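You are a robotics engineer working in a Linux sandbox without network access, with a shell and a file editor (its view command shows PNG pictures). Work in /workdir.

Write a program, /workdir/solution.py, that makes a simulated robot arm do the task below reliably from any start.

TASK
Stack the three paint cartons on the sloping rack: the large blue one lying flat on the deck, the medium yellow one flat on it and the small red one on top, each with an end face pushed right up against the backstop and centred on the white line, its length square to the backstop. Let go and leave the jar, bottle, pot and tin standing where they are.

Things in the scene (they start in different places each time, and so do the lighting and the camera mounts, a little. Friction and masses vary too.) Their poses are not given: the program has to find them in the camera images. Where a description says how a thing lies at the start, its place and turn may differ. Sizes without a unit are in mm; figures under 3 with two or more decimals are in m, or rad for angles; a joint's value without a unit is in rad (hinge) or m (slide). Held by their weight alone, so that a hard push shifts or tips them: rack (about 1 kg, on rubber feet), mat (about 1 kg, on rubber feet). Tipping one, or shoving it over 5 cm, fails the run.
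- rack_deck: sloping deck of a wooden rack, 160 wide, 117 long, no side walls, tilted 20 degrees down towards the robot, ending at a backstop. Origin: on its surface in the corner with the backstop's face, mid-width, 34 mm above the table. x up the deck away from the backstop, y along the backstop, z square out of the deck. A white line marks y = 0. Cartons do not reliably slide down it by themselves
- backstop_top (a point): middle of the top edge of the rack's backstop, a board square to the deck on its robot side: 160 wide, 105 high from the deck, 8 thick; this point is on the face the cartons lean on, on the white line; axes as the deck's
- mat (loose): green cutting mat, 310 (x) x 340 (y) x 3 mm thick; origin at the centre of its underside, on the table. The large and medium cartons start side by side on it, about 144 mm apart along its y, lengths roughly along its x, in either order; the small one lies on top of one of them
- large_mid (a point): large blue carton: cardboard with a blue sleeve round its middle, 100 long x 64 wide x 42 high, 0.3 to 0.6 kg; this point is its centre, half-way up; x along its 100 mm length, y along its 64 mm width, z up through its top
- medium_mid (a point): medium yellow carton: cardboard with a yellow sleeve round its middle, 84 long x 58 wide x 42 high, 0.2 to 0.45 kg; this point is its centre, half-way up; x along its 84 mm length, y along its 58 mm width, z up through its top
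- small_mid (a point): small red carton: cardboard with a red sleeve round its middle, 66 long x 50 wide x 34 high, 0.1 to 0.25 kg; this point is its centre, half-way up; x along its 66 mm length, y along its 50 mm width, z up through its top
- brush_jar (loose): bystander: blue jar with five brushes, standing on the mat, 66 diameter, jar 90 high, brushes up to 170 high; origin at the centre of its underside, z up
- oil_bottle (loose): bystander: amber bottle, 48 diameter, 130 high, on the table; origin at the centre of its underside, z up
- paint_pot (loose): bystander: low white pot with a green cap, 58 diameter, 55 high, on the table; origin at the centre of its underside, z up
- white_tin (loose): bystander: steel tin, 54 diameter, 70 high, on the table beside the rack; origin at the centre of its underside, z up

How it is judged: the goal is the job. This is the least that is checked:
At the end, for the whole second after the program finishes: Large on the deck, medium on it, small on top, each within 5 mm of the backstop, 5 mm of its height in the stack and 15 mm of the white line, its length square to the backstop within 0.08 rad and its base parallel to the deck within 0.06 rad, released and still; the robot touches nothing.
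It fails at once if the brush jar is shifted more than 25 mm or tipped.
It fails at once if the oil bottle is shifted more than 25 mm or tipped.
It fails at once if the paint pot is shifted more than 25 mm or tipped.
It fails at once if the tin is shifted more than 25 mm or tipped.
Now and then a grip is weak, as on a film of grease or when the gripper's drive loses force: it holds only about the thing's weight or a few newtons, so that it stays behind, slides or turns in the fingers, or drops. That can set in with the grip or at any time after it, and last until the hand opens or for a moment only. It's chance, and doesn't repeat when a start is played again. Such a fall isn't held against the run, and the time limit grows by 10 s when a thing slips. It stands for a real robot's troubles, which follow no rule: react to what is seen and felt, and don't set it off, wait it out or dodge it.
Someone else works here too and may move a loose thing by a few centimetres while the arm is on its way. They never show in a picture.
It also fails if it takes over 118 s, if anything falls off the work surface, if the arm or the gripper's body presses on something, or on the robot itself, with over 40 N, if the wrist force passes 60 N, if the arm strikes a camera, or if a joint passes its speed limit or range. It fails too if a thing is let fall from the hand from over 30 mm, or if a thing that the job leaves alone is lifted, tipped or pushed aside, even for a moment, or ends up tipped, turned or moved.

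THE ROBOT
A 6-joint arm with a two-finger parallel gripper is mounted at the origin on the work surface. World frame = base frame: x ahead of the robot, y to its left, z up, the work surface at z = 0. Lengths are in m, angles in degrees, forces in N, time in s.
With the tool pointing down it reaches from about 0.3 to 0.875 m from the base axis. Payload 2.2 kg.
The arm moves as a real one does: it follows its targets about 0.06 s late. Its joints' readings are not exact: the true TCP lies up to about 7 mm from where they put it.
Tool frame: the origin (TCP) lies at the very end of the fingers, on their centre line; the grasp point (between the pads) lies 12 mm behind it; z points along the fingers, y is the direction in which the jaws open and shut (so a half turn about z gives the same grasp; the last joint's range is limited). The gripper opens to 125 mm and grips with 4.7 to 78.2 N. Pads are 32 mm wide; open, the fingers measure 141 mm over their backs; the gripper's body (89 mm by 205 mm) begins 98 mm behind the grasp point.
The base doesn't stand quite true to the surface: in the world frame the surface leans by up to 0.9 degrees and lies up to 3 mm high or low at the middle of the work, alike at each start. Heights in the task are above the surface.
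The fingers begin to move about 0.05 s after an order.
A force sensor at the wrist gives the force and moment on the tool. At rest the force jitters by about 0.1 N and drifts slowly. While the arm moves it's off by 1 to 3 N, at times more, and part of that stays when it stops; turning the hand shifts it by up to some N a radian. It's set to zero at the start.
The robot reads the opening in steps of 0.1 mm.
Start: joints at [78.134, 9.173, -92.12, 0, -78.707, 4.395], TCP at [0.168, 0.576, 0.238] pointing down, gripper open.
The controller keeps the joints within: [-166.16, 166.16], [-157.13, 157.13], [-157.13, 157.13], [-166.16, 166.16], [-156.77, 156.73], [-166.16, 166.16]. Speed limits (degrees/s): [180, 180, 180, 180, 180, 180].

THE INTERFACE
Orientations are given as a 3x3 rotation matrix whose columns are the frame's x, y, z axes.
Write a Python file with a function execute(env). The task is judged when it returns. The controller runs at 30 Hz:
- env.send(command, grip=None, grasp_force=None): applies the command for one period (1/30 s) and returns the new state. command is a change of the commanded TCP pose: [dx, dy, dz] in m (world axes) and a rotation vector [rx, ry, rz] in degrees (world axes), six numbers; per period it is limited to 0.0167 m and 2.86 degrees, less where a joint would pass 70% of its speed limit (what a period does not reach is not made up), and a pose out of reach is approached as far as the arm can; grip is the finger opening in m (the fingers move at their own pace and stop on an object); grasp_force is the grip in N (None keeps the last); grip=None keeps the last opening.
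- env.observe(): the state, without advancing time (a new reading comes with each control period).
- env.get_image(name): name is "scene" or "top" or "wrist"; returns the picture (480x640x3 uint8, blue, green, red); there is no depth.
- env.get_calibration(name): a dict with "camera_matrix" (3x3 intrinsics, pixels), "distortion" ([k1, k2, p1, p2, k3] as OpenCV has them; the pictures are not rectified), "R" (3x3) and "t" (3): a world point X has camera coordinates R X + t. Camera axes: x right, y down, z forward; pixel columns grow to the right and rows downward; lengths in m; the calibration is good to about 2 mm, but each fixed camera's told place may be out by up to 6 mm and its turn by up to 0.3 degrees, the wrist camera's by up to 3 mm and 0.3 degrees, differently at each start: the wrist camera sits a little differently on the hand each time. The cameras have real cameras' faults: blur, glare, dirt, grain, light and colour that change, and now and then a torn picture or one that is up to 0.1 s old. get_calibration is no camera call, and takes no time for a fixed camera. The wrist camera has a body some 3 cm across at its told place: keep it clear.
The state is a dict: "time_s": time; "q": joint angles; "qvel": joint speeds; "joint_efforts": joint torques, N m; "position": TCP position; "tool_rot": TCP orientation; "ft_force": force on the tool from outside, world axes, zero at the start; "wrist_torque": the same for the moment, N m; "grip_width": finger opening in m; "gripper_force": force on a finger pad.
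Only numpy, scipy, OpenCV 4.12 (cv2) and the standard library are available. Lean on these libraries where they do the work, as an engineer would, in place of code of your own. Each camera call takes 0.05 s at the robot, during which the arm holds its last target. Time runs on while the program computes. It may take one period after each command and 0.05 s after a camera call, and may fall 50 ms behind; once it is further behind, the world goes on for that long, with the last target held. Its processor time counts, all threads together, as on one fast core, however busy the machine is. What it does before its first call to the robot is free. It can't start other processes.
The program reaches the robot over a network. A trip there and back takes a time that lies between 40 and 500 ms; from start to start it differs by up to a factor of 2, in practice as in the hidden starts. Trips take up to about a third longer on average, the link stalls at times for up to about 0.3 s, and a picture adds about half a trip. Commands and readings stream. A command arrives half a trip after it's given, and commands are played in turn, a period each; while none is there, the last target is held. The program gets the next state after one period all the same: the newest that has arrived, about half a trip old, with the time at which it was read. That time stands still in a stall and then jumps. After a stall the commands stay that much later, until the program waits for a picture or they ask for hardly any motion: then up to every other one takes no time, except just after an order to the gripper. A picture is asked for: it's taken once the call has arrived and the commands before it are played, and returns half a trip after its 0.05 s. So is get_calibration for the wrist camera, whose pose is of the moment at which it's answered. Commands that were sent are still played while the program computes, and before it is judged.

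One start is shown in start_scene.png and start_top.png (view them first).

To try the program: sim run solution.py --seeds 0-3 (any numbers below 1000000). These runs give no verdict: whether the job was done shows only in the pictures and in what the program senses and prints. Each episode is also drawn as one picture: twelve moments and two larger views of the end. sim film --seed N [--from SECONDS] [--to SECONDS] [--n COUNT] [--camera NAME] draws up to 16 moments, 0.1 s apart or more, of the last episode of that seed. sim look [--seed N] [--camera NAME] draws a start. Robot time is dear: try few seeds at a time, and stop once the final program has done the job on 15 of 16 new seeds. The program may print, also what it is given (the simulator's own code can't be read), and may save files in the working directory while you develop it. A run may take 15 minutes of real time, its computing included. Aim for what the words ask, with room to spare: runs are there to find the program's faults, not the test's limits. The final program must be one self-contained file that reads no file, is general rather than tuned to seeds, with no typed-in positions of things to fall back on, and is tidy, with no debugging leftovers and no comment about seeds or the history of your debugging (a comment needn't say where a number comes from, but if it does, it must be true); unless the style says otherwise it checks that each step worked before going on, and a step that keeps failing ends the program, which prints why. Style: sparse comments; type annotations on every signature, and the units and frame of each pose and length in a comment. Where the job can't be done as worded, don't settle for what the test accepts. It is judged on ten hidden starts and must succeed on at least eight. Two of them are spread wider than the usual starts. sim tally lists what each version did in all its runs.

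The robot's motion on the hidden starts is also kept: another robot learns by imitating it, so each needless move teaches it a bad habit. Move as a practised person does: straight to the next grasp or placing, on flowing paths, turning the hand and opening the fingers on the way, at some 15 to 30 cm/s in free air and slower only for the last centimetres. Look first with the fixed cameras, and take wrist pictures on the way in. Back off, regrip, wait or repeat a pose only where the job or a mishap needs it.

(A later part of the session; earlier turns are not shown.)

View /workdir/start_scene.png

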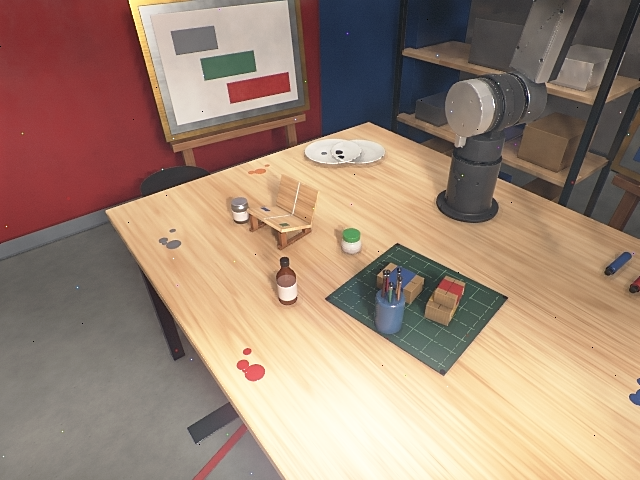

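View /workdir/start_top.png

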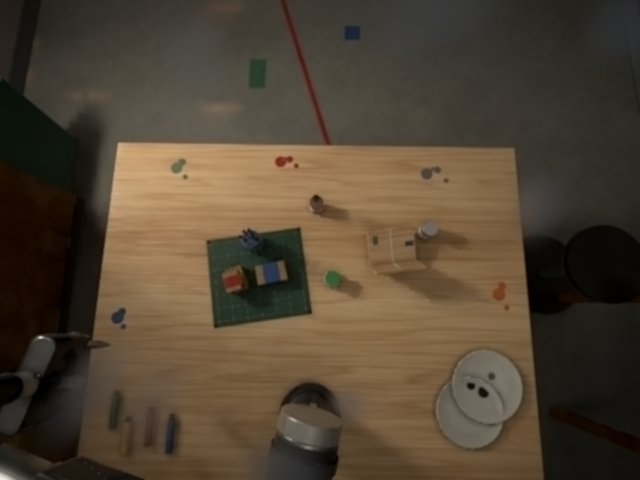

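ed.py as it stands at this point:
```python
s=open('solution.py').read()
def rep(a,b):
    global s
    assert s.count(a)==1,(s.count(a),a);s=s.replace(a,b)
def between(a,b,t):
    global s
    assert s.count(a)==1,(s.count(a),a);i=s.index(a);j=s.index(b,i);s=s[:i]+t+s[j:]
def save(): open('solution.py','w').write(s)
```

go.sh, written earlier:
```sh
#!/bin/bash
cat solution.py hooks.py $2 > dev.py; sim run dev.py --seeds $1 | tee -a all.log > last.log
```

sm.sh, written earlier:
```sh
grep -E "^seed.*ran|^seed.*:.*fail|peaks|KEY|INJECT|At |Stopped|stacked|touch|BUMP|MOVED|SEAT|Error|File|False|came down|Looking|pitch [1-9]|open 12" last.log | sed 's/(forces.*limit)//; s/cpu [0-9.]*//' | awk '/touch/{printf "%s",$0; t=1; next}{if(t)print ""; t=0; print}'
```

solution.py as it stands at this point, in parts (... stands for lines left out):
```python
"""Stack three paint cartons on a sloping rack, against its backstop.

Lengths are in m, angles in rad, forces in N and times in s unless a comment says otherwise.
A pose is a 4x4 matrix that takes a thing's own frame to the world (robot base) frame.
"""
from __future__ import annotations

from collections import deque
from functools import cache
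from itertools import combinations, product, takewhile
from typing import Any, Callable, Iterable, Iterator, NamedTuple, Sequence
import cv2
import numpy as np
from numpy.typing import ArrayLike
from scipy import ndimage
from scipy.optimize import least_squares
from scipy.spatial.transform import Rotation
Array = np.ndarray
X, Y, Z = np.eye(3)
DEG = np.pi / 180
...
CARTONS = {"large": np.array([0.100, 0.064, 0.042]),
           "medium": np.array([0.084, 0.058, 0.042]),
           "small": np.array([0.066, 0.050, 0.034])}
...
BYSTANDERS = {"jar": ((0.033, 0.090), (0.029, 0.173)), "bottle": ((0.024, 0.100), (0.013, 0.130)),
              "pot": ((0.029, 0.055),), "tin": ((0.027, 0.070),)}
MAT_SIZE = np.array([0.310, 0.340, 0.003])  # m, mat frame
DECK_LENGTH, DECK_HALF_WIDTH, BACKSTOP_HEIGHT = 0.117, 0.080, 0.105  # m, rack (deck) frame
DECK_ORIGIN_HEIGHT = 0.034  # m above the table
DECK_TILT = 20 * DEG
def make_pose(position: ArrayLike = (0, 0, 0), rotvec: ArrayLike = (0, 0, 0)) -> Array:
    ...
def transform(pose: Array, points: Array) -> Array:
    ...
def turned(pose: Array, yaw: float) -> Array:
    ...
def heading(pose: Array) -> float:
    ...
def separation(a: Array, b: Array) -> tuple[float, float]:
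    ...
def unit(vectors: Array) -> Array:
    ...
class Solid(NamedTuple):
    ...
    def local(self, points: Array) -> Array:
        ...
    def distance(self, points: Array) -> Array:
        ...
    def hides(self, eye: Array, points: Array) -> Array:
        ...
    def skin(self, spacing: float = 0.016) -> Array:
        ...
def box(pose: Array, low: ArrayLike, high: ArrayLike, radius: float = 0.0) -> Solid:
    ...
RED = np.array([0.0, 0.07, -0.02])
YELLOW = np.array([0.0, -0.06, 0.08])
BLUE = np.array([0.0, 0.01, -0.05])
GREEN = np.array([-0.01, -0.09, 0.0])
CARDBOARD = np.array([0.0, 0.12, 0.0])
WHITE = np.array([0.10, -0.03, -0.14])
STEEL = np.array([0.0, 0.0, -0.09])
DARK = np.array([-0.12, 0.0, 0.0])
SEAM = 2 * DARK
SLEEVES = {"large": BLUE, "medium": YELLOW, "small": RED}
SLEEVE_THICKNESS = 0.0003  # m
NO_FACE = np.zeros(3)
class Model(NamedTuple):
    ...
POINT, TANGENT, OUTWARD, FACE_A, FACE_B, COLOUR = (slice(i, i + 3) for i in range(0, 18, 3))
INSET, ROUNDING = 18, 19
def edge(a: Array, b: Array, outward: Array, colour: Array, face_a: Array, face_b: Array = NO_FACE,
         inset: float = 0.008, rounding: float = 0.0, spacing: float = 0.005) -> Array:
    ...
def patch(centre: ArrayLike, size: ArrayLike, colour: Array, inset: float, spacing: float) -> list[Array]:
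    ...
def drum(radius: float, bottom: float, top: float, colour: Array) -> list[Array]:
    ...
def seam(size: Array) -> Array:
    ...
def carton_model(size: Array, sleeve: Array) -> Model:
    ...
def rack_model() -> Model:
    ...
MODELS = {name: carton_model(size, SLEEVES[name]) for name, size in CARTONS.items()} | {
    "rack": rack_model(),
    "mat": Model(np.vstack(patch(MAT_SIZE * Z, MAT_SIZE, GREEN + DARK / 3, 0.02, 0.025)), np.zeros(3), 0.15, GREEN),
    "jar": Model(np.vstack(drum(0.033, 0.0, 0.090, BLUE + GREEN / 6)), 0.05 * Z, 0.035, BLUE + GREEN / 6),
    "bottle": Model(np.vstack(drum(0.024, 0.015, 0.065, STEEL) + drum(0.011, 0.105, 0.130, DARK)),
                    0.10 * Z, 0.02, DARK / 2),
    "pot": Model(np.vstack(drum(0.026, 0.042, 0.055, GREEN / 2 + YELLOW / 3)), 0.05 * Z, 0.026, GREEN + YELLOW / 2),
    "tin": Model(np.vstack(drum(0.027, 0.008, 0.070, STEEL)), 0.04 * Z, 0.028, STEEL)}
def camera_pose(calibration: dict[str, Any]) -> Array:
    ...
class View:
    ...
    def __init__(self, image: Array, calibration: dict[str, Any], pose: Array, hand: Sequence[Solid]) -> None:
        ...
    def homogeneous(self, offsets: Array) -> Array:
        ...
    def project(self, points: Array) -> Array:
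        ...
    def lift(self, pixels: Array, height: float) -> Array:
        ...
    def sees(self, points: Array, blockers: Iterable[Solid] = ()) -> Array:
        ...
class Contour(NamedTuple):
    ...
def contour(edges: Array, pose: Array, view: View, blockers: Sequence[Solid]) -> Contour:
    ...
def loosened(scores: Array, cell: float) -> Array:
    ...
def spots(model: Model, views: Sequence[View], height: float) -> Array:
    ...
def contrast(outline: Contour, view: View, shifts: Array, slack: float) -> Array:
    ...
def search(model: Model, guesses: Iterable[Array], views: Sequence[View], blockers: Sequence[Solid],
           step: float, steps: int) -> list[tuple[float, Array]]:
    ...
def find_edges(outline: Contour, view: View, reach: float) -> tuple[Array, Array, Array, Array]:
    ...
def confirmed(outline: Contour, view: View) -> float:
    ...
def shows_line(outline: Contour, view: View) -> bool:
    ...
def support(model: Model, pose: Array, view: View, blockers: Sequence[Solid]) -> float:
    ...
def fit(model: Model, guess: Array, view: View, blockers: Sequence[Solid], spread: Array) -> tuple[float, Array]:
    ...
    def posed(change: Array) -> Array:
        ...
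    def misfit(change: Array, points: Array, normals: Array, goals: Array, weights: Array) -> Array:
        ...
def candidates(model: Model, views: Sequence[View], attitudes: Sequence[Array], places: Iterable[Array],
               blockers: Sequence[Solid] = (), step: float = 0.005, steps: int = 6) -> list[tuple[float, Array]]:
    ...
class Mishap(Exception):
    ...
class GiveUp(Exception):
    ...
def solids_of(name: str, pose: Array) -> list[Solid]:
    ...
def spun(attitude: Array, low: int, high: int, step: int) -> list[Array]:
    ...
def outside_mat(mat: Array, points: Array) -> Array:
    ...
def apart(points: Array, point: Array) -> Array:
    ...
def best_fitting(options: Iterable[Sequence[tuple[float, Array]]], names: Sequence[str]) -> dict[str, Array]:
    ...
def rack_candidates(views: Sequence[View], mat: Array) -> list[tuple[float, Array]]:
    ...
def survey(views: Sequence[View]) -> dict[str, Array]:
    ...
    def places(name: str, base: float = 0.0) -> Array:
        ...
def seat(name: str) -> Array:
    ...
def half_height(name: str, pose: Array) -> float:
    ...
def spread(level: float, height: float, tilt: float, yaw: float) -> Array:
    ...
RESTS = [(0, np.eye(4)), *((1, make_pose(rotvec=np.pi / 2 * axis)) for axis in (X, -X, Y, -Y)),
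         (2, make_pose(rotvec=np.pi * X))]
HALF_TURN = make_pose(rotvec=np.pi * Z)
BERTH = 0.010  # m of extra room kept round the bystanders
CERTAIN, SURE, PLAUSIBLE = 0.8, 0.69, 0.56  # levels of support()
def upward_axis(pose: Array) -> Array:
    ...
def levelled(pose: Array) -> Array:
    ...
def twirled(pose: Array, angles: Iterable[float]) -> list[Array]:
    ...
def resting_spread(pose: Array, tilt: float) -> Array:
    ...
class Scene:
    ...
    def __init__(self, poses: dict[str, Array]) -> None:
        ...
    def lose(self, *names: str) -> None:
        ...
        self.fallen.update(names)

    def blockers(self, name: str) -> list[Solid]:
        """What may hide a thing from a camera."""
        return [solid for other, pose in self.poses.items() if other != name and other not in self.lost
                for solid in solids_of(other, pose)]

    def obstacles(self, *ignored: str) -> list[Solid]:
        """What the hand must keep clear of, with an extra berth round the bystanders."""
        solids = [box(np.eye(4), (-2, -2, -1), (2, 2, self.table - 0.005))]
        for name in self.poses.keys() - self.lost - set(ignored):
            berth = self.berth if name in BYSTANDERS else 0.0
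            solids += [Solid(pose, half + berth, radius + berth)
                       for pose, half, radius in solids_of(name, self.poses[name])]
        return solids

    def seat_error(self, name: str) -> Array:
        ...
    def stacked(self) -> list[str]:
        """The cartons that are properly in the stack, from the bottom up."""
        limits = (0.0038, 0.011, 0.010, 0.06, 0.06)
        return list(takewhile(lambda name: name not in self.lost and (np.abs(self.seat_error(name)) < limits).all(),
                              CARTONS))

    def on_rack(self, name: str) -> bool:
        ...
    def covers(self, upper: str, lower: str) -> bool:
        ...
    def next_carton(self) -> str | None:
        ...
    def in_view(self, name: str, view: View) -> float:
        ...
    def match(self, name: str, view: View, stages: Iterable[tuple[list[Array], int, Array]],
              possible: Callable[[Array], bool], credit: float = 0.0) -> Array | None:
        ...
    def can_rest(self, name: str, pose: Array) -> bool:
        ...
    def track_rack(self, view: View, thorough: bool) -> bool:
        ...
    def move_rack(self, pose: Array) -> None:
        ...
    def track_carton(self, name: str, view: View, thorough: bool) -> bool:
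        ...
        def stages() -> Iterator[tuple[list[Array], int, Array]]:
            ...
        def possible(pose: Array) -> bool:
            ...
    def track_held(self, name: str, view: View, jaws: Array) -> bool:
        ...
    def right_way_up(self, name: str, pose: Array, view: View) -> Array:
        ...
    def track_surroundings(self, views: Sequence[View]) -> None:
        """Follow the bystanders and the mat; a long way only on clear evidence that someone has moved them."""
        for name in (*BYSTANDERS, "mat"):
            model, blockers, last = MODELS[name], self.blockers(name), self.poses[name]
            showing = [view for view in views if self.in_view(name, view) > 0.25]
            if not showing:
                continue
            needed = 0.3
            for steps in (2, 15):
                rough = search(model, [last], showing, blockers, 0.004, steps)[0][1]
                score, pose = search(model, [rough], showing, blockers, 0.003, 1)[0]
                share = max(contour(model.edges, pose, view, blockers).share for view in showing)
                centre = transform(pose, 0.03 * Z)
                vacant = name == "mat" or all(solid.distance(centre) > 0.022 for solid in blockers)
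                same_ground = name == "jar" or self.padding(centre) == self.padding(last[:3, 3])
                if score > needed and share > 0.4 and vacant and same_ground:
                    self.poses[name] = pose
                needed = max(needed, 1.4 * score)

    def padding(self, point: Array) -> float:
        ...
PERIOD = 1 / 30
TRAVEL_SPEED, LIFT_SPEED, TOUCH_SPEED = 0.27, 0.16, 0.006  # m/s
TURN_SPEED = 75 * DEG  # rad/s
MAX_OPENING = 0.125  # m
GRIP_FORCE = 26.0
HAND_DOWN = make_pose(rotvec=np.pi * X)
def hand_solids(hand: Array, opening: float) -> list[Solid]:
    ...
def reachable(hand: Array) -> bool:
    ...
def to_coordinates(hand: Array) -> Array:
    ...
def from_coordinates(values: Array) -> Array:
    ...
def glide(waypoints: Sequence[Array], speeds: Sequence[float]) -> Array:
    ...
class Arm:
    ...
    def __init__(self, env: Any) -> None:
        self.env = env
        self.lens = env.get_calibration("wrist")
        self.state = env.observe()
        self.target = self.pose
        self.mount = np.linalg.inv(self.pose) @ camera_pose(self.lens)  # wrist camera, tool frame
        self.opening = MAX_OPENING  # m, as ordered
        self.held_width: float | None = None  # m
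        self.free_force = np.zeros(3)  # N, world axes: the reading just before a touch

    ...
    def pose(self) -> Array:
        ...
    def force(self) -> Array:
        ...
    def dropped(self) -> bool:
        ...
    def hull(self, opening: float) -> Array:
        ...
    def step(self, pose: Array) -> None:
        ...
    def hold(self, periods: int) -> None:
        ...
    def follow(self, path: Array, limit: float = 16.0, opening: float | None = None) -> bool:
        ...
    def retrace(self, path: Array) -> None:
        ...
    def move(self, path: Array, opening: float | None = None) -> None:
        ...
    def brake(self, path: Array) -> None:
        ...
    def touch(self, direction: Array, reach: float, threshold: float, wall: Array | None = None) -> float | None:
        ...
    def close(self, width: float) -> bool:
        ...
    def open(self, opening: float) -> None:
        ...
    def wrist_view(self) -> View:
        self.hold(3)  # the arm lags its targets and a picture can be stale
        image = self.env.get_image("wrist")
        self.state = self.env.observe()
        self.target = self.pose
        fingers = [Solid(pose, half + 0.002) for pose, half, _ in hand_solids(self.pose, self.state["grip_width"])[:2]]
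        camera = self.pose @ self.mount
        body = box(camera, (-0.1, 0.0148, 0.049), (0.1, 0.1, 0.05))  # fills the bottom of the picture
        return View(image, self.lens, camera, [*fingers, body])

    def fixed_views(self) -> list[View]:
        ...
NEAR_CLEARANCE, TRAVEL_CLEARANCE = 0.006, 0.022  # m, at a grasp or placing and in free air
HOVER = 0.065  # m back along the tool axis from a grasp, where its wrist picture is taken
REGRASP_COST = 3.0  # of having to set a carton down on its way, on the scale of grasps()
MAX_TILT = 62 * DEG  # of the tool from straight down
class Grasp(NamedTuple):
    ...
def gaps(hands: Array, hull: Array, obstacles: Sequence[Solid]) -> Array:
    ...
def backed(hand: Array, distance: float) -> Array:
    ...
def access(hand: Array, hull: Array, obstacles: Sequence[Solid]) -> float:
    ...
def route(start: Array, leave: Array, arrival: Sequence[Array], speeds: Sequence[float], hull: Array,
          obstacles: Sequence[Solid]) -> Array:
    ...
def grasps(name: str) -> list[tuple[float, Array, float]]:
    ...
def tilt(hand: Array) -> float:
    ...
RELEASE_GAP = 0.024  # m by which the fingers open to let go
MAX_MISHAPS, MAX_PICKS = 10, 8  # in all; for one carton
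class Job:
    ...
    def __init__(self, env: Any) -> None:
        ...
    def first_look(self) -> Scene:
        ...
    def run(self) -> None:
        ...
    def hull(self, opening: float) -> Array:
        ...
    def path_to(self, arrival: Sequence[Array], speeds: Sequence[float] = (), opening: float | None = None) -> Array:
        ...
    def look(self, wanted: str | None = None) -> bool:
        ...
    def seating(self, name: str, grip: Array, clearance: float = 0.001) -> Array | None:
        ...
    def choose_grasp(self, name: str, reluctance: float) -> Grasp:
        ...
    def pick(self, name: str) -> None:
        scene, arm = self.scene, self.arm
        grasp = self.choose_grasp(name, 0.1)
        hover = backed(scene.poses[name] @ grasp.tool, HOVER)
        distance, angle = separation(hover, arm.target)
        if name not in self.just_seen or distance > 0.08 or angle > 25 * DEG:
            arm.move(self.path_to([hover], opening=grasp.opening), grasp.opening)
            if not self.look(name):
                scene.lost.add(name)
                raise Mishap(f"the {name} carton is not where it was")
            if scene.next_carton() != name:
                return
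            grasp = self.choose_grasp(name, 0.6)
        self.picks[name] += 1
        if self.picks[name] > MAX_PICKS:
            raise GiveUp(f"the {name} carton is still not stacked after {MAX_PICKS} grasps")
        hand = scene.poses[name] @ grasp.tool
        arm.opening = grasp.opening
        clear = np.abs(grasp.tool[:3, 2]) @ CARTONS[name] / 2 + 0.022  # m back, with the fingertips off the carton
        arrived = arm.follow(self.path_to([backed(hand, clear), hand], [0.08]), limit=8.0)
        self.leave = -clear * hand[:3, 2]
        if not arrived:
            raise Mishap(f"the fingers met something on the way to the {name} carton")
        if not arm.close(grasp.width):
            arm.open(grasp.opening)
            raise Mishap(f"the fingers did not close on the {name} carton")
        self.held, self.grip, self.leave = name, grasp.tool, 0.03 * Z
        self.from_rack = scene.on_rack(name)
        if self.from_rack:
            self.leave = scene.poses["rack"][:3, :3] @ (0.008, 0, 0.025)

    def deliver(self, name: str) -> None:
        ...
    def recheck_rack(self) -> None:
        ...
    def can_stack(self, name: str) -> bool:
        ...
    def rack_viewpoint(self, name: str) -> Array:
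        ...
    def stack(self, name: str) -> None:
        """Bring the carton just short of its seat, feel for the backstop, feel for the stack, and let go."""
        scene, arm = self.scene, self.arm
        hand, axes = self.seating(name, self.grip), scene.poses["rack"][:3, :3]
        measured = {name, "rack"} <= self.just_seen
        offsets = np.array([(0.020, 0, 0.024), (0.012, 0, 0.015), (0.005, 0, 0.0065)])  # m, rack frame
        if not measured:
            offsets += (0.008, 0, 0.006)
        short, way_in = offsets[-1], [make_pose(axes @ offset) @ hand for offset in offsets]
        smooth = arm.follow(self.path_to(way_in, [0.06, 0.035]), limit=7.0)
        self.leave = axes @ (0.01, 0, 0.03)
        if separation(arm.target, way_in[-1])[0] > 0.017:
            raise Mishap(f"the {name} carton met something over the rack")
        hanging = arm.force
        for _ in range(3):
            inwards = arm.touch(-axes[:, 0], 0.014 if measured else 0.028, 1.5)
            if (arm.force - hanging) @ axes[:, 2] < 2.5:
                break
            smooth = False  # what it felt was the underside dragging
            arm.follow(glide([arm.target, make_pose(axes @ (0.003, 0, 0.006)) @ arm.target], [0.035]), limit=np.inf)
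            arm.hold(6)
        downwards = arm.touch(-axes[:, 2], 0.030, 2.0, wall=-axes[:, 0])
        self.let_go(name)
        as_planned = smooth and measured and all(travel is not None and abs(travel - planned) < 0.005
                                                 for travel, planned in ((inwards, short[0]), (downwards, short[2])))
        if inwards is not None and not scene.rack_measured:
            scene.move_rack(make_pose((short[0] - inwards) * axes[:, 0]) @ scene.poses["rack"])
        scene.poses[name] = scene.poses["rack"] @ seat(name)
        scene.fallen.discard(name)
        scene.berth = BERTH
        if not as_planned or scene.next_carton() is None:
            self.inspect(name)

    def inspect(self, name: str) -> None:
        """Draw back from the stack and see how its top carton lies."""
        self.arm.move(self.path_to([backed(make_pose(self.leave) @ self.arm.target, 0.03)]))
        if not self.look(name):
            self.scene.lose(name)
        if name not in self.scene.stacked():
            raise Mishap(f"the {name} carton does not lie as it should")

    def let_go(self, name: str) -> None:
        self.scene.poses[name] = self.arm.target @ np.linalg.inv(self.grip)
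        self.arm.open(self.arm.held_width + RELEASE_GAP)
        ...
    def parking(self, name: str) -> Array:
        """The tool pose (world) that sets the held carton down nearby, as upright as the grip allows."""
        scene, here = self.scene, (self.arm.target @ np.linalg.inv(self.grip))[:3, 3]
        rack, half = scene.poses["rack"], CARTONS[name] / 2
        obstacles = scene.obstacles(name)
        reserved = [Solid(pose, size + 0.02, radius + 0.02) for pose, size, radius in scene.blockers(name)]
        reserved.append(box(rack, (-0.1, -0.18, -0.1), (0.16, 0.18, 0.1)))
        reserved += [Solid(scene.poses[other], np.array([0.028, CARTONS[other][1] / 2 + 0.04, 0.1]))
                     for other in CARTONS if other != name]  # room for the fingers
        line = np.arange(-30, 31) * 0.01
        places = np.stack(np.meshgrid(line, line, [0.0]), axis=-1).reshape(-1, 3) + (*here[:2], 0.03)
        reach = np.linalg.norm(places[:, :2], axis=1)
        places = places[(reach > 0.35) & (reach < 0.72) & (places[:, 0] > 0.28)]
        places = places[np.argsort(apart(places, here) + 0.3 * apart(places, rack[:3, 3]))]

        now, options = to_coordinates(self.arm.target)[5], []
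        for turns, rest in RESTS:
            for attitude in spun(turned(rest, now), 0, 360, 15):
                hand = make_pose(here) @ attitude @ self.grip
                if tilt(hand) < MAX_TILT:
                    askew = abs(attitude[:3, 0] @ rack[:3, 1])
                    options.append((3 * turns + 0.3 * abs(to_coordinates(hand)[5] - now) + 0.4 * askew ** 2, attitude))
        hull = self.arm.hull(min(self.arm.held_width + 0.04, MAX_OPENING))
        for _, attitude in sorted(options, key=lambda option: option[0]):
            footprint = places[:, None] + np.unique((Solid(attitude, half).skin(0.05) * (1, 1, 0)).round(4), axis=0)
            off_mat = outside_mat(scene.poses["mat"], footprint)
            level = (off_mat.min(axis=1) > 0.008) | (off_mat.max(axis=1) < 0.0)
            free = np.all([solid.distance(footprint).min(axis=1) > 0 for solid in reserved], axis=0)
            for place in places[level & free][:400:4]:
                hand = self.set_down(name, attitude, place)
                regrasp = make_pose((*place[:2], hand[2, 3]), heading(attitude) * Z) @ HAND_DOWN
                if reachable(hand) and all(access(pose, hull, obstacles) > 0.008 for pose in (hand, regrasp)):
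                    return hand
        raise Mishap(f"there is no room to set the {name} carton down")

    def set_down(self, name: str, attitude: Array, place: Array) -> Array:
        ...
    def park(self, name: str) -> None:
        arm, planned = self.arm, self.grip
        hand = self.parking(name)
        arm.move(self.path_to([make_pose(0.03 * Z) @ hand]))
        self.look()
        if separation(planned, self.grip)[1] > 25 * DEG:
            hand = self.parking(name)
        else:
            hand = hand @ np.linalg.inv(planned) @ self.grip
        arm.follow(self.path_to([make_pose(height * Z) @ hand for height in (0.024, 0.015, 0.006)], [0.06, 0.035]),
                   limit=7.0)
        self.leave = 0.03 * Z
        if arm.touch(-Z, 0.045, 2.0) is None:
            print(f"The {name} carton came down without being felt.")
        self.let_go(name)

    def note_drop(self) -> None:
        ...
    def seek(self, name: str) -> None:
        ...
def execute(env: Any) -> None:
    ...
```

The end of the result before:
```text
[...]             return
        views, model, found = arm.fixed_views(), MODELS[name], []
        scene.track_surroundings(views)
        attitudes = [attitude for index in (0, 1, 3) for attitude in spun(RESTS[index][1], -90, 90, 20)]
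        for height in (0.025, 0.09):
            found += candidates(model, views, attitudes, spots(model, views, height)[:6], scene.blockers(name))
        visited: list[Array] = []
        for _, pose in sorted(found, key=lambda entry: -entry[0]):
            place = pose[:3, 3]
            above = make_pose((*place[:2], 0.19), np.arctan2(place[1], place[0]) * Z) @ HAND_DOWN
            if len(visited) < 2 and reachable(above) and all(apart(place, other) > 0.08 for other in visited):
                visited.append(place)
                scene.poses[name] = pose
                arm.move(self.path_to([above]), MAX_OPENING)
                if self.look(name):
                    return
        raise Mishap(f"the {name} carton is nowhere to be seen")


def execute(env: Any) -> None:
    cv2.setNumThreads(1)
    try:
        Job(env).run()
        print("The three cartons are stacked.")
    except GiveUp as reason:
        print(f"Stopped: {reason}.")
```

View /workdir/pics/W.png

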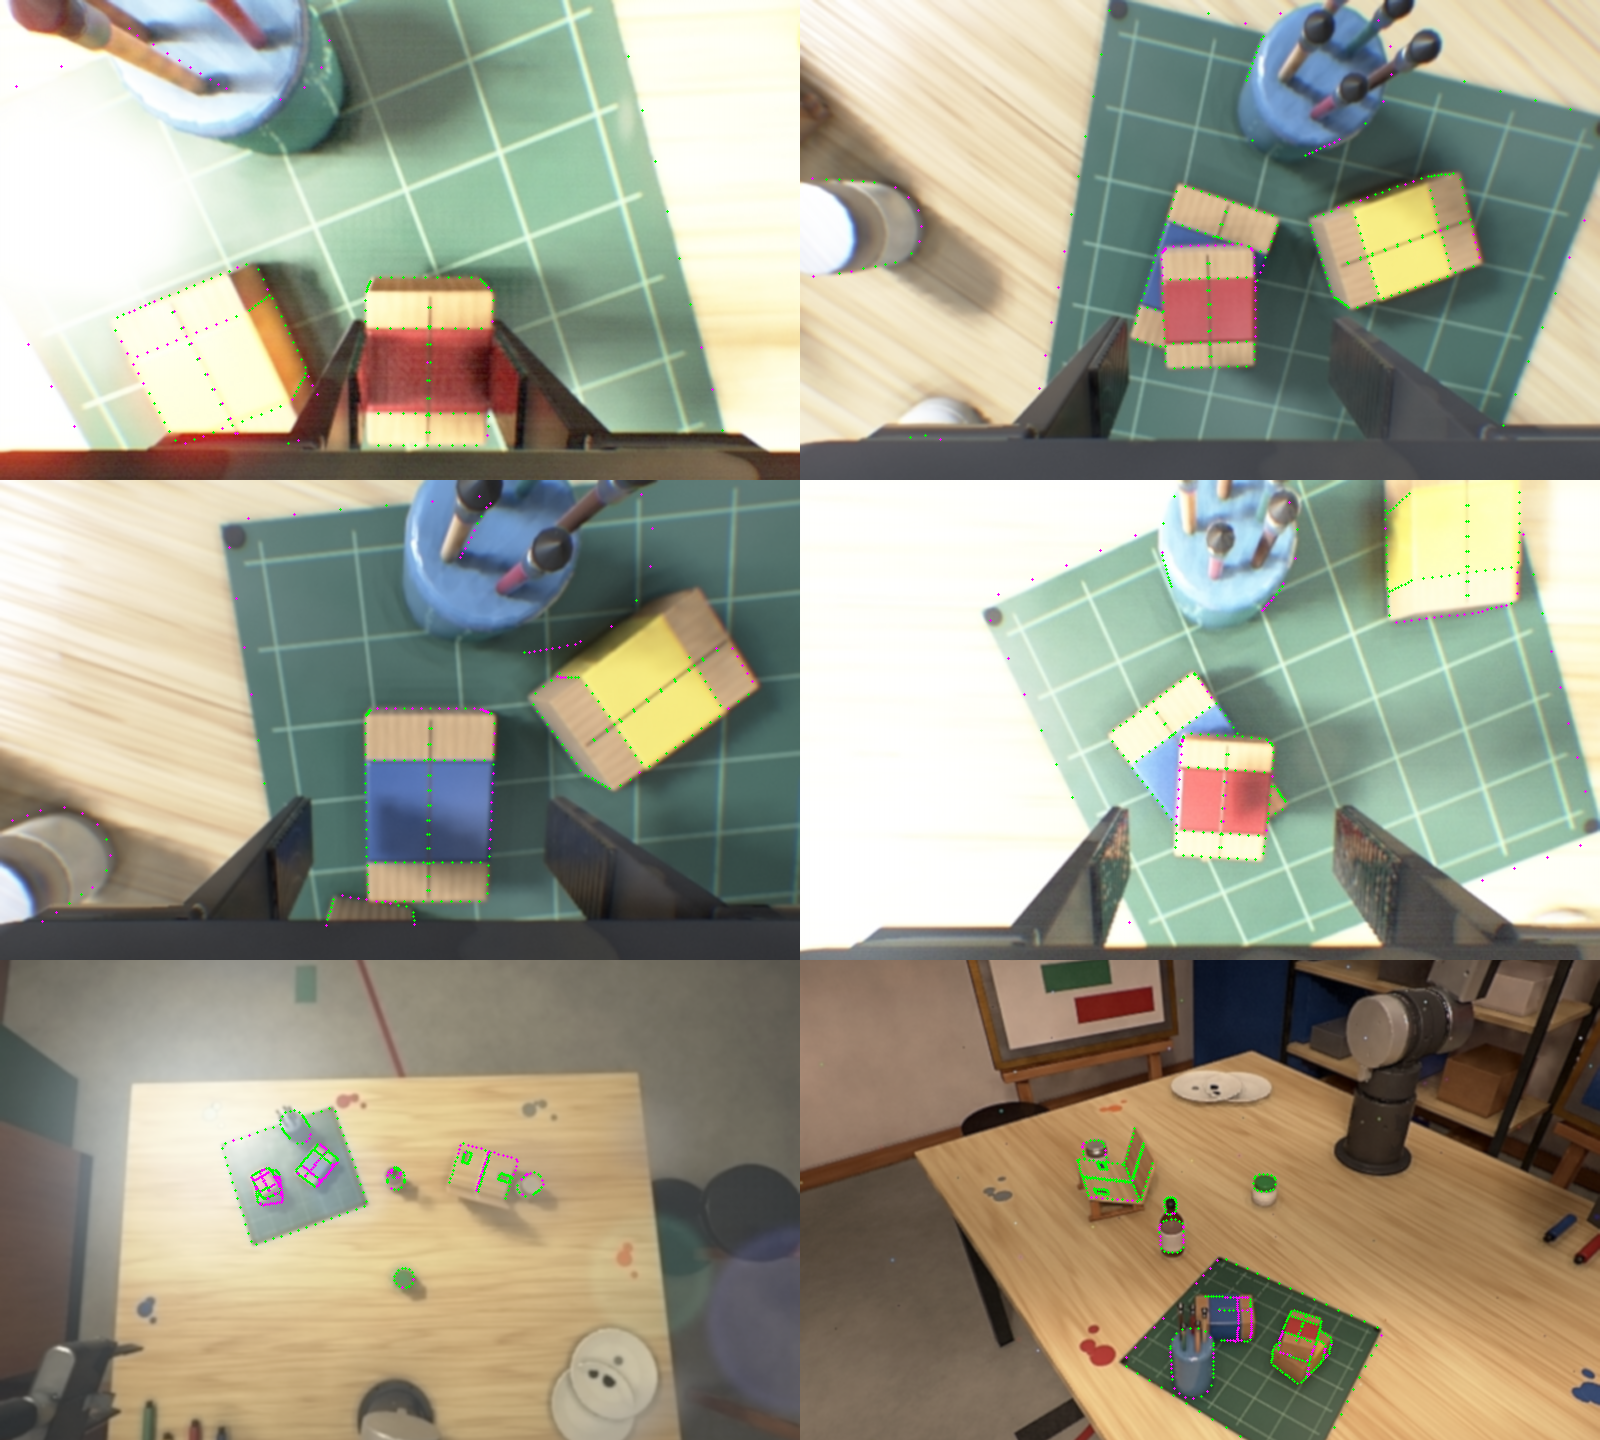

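```bash
cd /workdir; python3 - <<'E'
from ed import *
rep("share > 0.4 and vacant","share > 0.33 and vacant")
rep("needed = max(needed, 1.4 * score)","needed = max(0.5, 1.4 * score)")
rep("""        self.picks[name] += 1
        if self.picks[name] > MAX_PICKS:
            raise GiveUp(f"the {name} carton is still not stacked after {MAX_PICKS} grasps")
""","")
rep("""        grasp = self.choose_grasp(name, 0.1)
""","""        grasp = self.choose_grasp(name, 0.1)
        self.picks[name] += 1
        if self.picks[name] > MAX_PICKS:
            raise GiveUp(f"the {name} carton is still not stacked after {MAX_PICKS} tries")
""")
rep("""            print(f"The {name} carton came down without being felt.")""","""            raise Mishap(f"nothing was felt under the {name} carton")""")
rep("""wall=-axes[:, 0])
""","""wall=-axes[:, 0])
        if downwards is None:
            raise Mishap(f"nothing was felt under the {name} carton")
""")
rep("""                    askew = abs(attitude[:3, 0] @ rack[:3, 1])
                    options.append((3 * turns + 0.3 * abs(to_coordinates(hand)[5] - now) + 0.4 * askew ** 2, attitude))
""","""                    yaw, askew = abs(to_coordinates(hand)[5] - now), attitude[:3, 0] @ rack[:3, 1]
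                    options.append((REGRASP_COST * turns + 0.3 * yaw + 0.4 * askew ** 2, attitude))
""")
rep("limits = (0.0038, 0.011, 0.010, 0.06, 0.06)","limits = (0.0038, 0.011, 0.010, 0.06, 0.06)  # m in the rack frame and rad, as in seat_error()")
rep("A pose is a 4x4 matrix that takes a thing's own frame to the world (robot base) frame.\n","A pose is a 4x4 matrix that takes a thing's own frame to the world (robot base) frame, unless another\nframe is named. A hand or tool pose is that of the TCP.\n")
rep("        self.target = self.pose\n        self.mount","        self.target = self.pose  # tool pose last sent, world\n        self.mount")
rep("""        if name not in self.scene.stacked():
            raise Mishap(f"the {name} carton does not lie as it should")
""","""        if name not in self.scene.stacked():
            raise Mishap(f"the {name} carton does not lie as it should")
        gap, side, _, yaw, _ = self.scene.seat_error(name)
        print(f"The {name} carton is seen {1000 * gap:.1f} mm from the backstop, "
              f"{1000 * side:.1f} mm off the line and {yaw:.3f} rad off square.")
""")
rep("def obstacles(self, *ignored: str)","def obstacles(self, ignored: str | None)")
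rep("- self.lost - set(ignored)","- self.lost - {ignored}")
save()
E
cat > mv.py <<'E'

_fl=Job.first_look
def fl(self):
    S=_fl(self);rng=np.random.default_rng(_J['key'])
    free='large' if S.covers('small','medium') else 'medium'
    for grp in (['rack'],[free],[n for n in CARTONS if n!=free]):
        a=rng.uniform(0,7);y=rng.uniform(-8,8)*DEG
        for n in grp: S.poses[n]=make_pose((.03*np.cos(a),.03*np.sin(a),0))@turned(S.poses[n],y)
    return S
Job.first_look=fl
E
./go.sh 116 mv.py; sh sm.sh; grep -q Error last.log || { ./go.sh 125-126 mv.py; sh sm.sh; ./go.sh 102-103 inj.py; sh sm.sh;  ./go.sh 127-129 inj.py; sh sm.sh; }
```

```text
seed 116: ran (54.23 s, 3.5 s of it while the program computed)
  peaks : {'wrist_N': 22.47, 'joint_speed': 0.33}
    KEY 71534
      9.0 close True [-9.9 -0.  -7.7] pitch 15 open 104 [  29.2   28.2  -96.8  -17.8  -50.3 -103.6]
     15.6 touch 5.7     16.9 touch 4.7     26.3 touch 6.9
            SEAT large [ 0.   0.5  2.8 -1.1  0. ]
     37.4 touch 6.6     38.4 touch 3.6
            SEAT medium [-1.  -3.3 -0.6  0.3  0.1]
     49.9 touch 5.7     51.0 touch 3.9
            SEAT small [-0.7 -0.7  2.7  0.3  0. ]
    The three cartons are stacked.
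seed 125: ran (51.82 s, 2.53 s of it while the program computed)
  peaks : {'wrist_N': 23.67, 'joint_speed': 0.36}
    KEY 55222
     10.1 touch 4.2     20.7 touch 6.6     22.5 touch 8.1
            SEAT large [-0.5  0.5  0.2  0.1  0. ]
     33.4 touch 6.6     34.8 touch 5.7
            SEAT medium [-3.4  2.6 -1.2 -2.2  0.1]
     47.0 touch 9.1     48.4 touch 5.7
            SEAT small [ 0.1 -5.5  1.   2.   0. ]
    The three cartons are stacked.
seed 126: ran (61.1 s, 3.0 s of it while the program computed)
  peaks : {'wrist_N': 23.85, 'joint_speed': 0.42}
    KEY 95830
     10.4 touch 3.4     21.0 touch 7.9     23.1 touch 9.7
     28.2 close True [ 0. -0. -3.] pitch 0 open 124 [ 27.6  28.9 -91.9  -0.3 -59.2 -29.8]
     32.1 touch 6.0
            SEAT large [-1.6 -0.4 -3.4  0.   0.1]
     42.3 touch 6.9     44.3 touch 8.9
            SEAT medium [-1.8 -1.8 -4.3  0.5  0.1]
     55.8 touch 7.8     57.9 touch 9.4
            SEAT small [-0.6  1.1 -0.7 -0.5  0. ]
    The three cartons are stacked.
seed 102: ran (53.61 s, 2.5 s of it while the program computed)
  peaks : {'wrist_N': 48.89, 'joint_speed': 0.36}
    KEY 55341
     13.1 touch 5.1     14.6 touch 5.4     23.6 touch 7.3
            SEAT large [ 1.2  0.   1.1 -0.1  0.1]
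     30.5 INJECT medium 0.04365496511042276 [ 468.7 -138.1  128.6]
     32.0 BUMP
    At 32.0 s the medium carton met something over the rack.
            SEAT large [ 1.  -0.5  0.9 -0.1  0.2]
     36.6 touch 5.6     38.0 touch 5.7
            SEAT medium [-3.4 -0.2 -2.5 -1.9  0.1]
     49.0 touch 7.3     50.4 touch 4.9
            SEAT small [ 0.1 -4.7  1.7  1.5  0. ]
    The three cartons are stacked.
seed 103: ran (122.96 s, 18.29 s of it while the program computed)
  peaks : {'wrist_N': 45.13, 'joint_speed': 0.7}
    KEY 13855
     12.1 touch 4.8     23.8 touch 6.5     26.1 touch 9.7
     35.5 INJECT medium 0.1345146077521162 [592.3  81.4 141.1]
    At 36.4 s the carton slipped out of the fingers.
            SEAT medium [ 50.4  -9.9 -53.1 -87.8  79.8]
            SEAT medium [ 31.9 -15.5 -38.2 -81.5  85.5] SEAT large [-1.  -0.3 -2.4 -0.1  0. ]
     48.9 close False [-0.  13.4  7.7] pitch 60 open 124 [  27.7   -3.4 -142.4  -98.4  -17.7  106. ]
    At 49.5 s the fingers did not close on the medium carton.
            SEAT medium [ 29.8  -0.8 -43.9 -77.8  78.3]
     53.3 close False [-0.  13.4  7.7] pitch 60 open 124 [  36.1    1.4 -134.4  -66.   -28.9   79.9]
    At 53.9 s the fingers did not close on the medium carton.
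            SEAT medium [ 29.2   2.7 -31.  -74.5  82.2]
     57.7 close False [-0.  13.4  7.7] pitch 60 open 124 [  39.2    1.3 -136.4  -75.5  -32.2   91.2]
    At 58.5 s the fingers did not close on the medium carton.
            SEAT medium [ 27.    6.9 -20.6 -74.6  87.2]
     62.3 close False [-0.  13.4  7.7] pitch 60 open 124 [  38.8   -1.  -141.3  -90.1  -32.1  103.9]
    At 63.1 s the fingers did not close on the medium carton.
            SEAT medium [-56.4 -12.9  -4.6 -14.5  56. ] SEAT large [ -3.1 -20.4   2.2  -1.7   0. ]
     71.3 BUMP
    At 71.3 s the fingers met something on the way to the medium carton.
            SEAT large [  0.6 -12.4   2.3  -1.4   0.2]
    At 76.0 s the medium carton is not where it was.
            SEAT large [  0.6 -12.3   2.2  -1.4   0.3]
            SEAT large [ -0.2 -21.9   0.8  -0.5   0.7]
            SEAT large [ -0.3 -22.    1.6   0.2   0.7]
     91.3 touch -1.9     94.9 touch None     96.1 touch 3.3
            SEAT large [  7.6 -10.9   0.5  13.1   0.1]
    At 97.9 s the large carton does not lie as it should.
    103.3 touch -1.6    106.6 touch None    107.7 touch 4.0
            SEAT large [ 4.4 -7.7  2.5 10.2  0. ]
    At 109.5 s the large carton does not lie as it should.
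    114.7 touch -1.4    118.0 touch None    119.4 touch 5.0
            SEAT large [ 3.2 -4.9  0.9  7.4  0. ]
    At 121.2 s the large carton does not lie as it should.
    Stopped: too many steps failed, the last because the large carton does not lie as it should.
seed 127: ran (54.15 s, 2.29 s of it while the program computed)
  peaks : {'wrist_N': 51.88, 'joint_speed': 0.37}
    KEY 97276
      9.6 INJECT large 0.054537064784021184 [ 524.7 -231.6   97. ]
     11.0 BUMP
    At 11.0 s the large carton met something over the rack.
     15.6 touch 4.9     16.8 touch 4.3     26.3 touch 5.8
            SEAT large [-0.   1.   2.5 -0.1  0.1]
     36.6 touch 6.1     37.6 touch 3.5
            SEAT medium [-2.8 -2.3 -4.5 -0.8  0.1]
     49.8 touch 7.5     50.8 touch 3.3
            SEAT small [-1.5 -1.2  1.3  0.6  0. ]
    The three cartons are stacked.
seed 128: ran (77.04 s, 3.12 s of it while the program computed)
  peaks : {'wrist_N': 29.61, 'joint_speed': 0.59}
    KEY 86867
     11.1 INJECT large 0.23804875883730384 [413.4 104.9 122.8]
    At 12.3 s the carton slipped out of the fingers.
     18.1 close True [ 0. -0. -3.] pitch 0 open 125 [  25.    -0.1 -127.7   -0.1  -52.3  114. ]
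     22.2 touch 7.0     32.6 touch 4.6     34.6 touch 8.5     44.7 touch 5.8
            SEAT large [ 0.3  1.8  1.9 -0.3  0.1]
     54.2 touch 3.3     55.3 touch 3.7
    At 62.2 s the carton slipped out of the fingers.
            SEAT medium [ 0.6 -2.2  3.3 -0.2  0.1]
     72.6 touch 3.7     73.5 touch 2.3
            SEAT small [-0.5  0.7  4.6  0.2  0. ]
    The three cartons are stacked.
seed 129: ran (70.78 s, 5.17 s of it while the program computed)
  peaks : {'wrist_N': 17.1, 'joint_speed': 0.54}
    KEY 88380
     15.0 touch 5.5     16.4 touch 7.0     25.7 touch 8.0
     31.0 INJECT medium 0.16415314577020643 [565.3 131.4 130.8]
    At 31.8 s the carton slipped out of the fingers.
     39.3 close True [ 0.   2.1 -2.1] pitch 45 open 124 [  26.3    3.6 -121.    -7.4  -40.3  -68.5]
     43.7 touch 3.9
            SEAT large [-0.6  1.7 -0.1 -0.2  0.1]
     53.8 touch 4.6     55.5 touch 8.4
            SEAT medium [-0.3  1.3 -1.6 -0.1  0. ]
     65.5 touch 4.7     67.5 touch 8.6
            SEAT small [-0.1  0.8 -0.8  0.   0. ]
    The three cartons are stacked.
```

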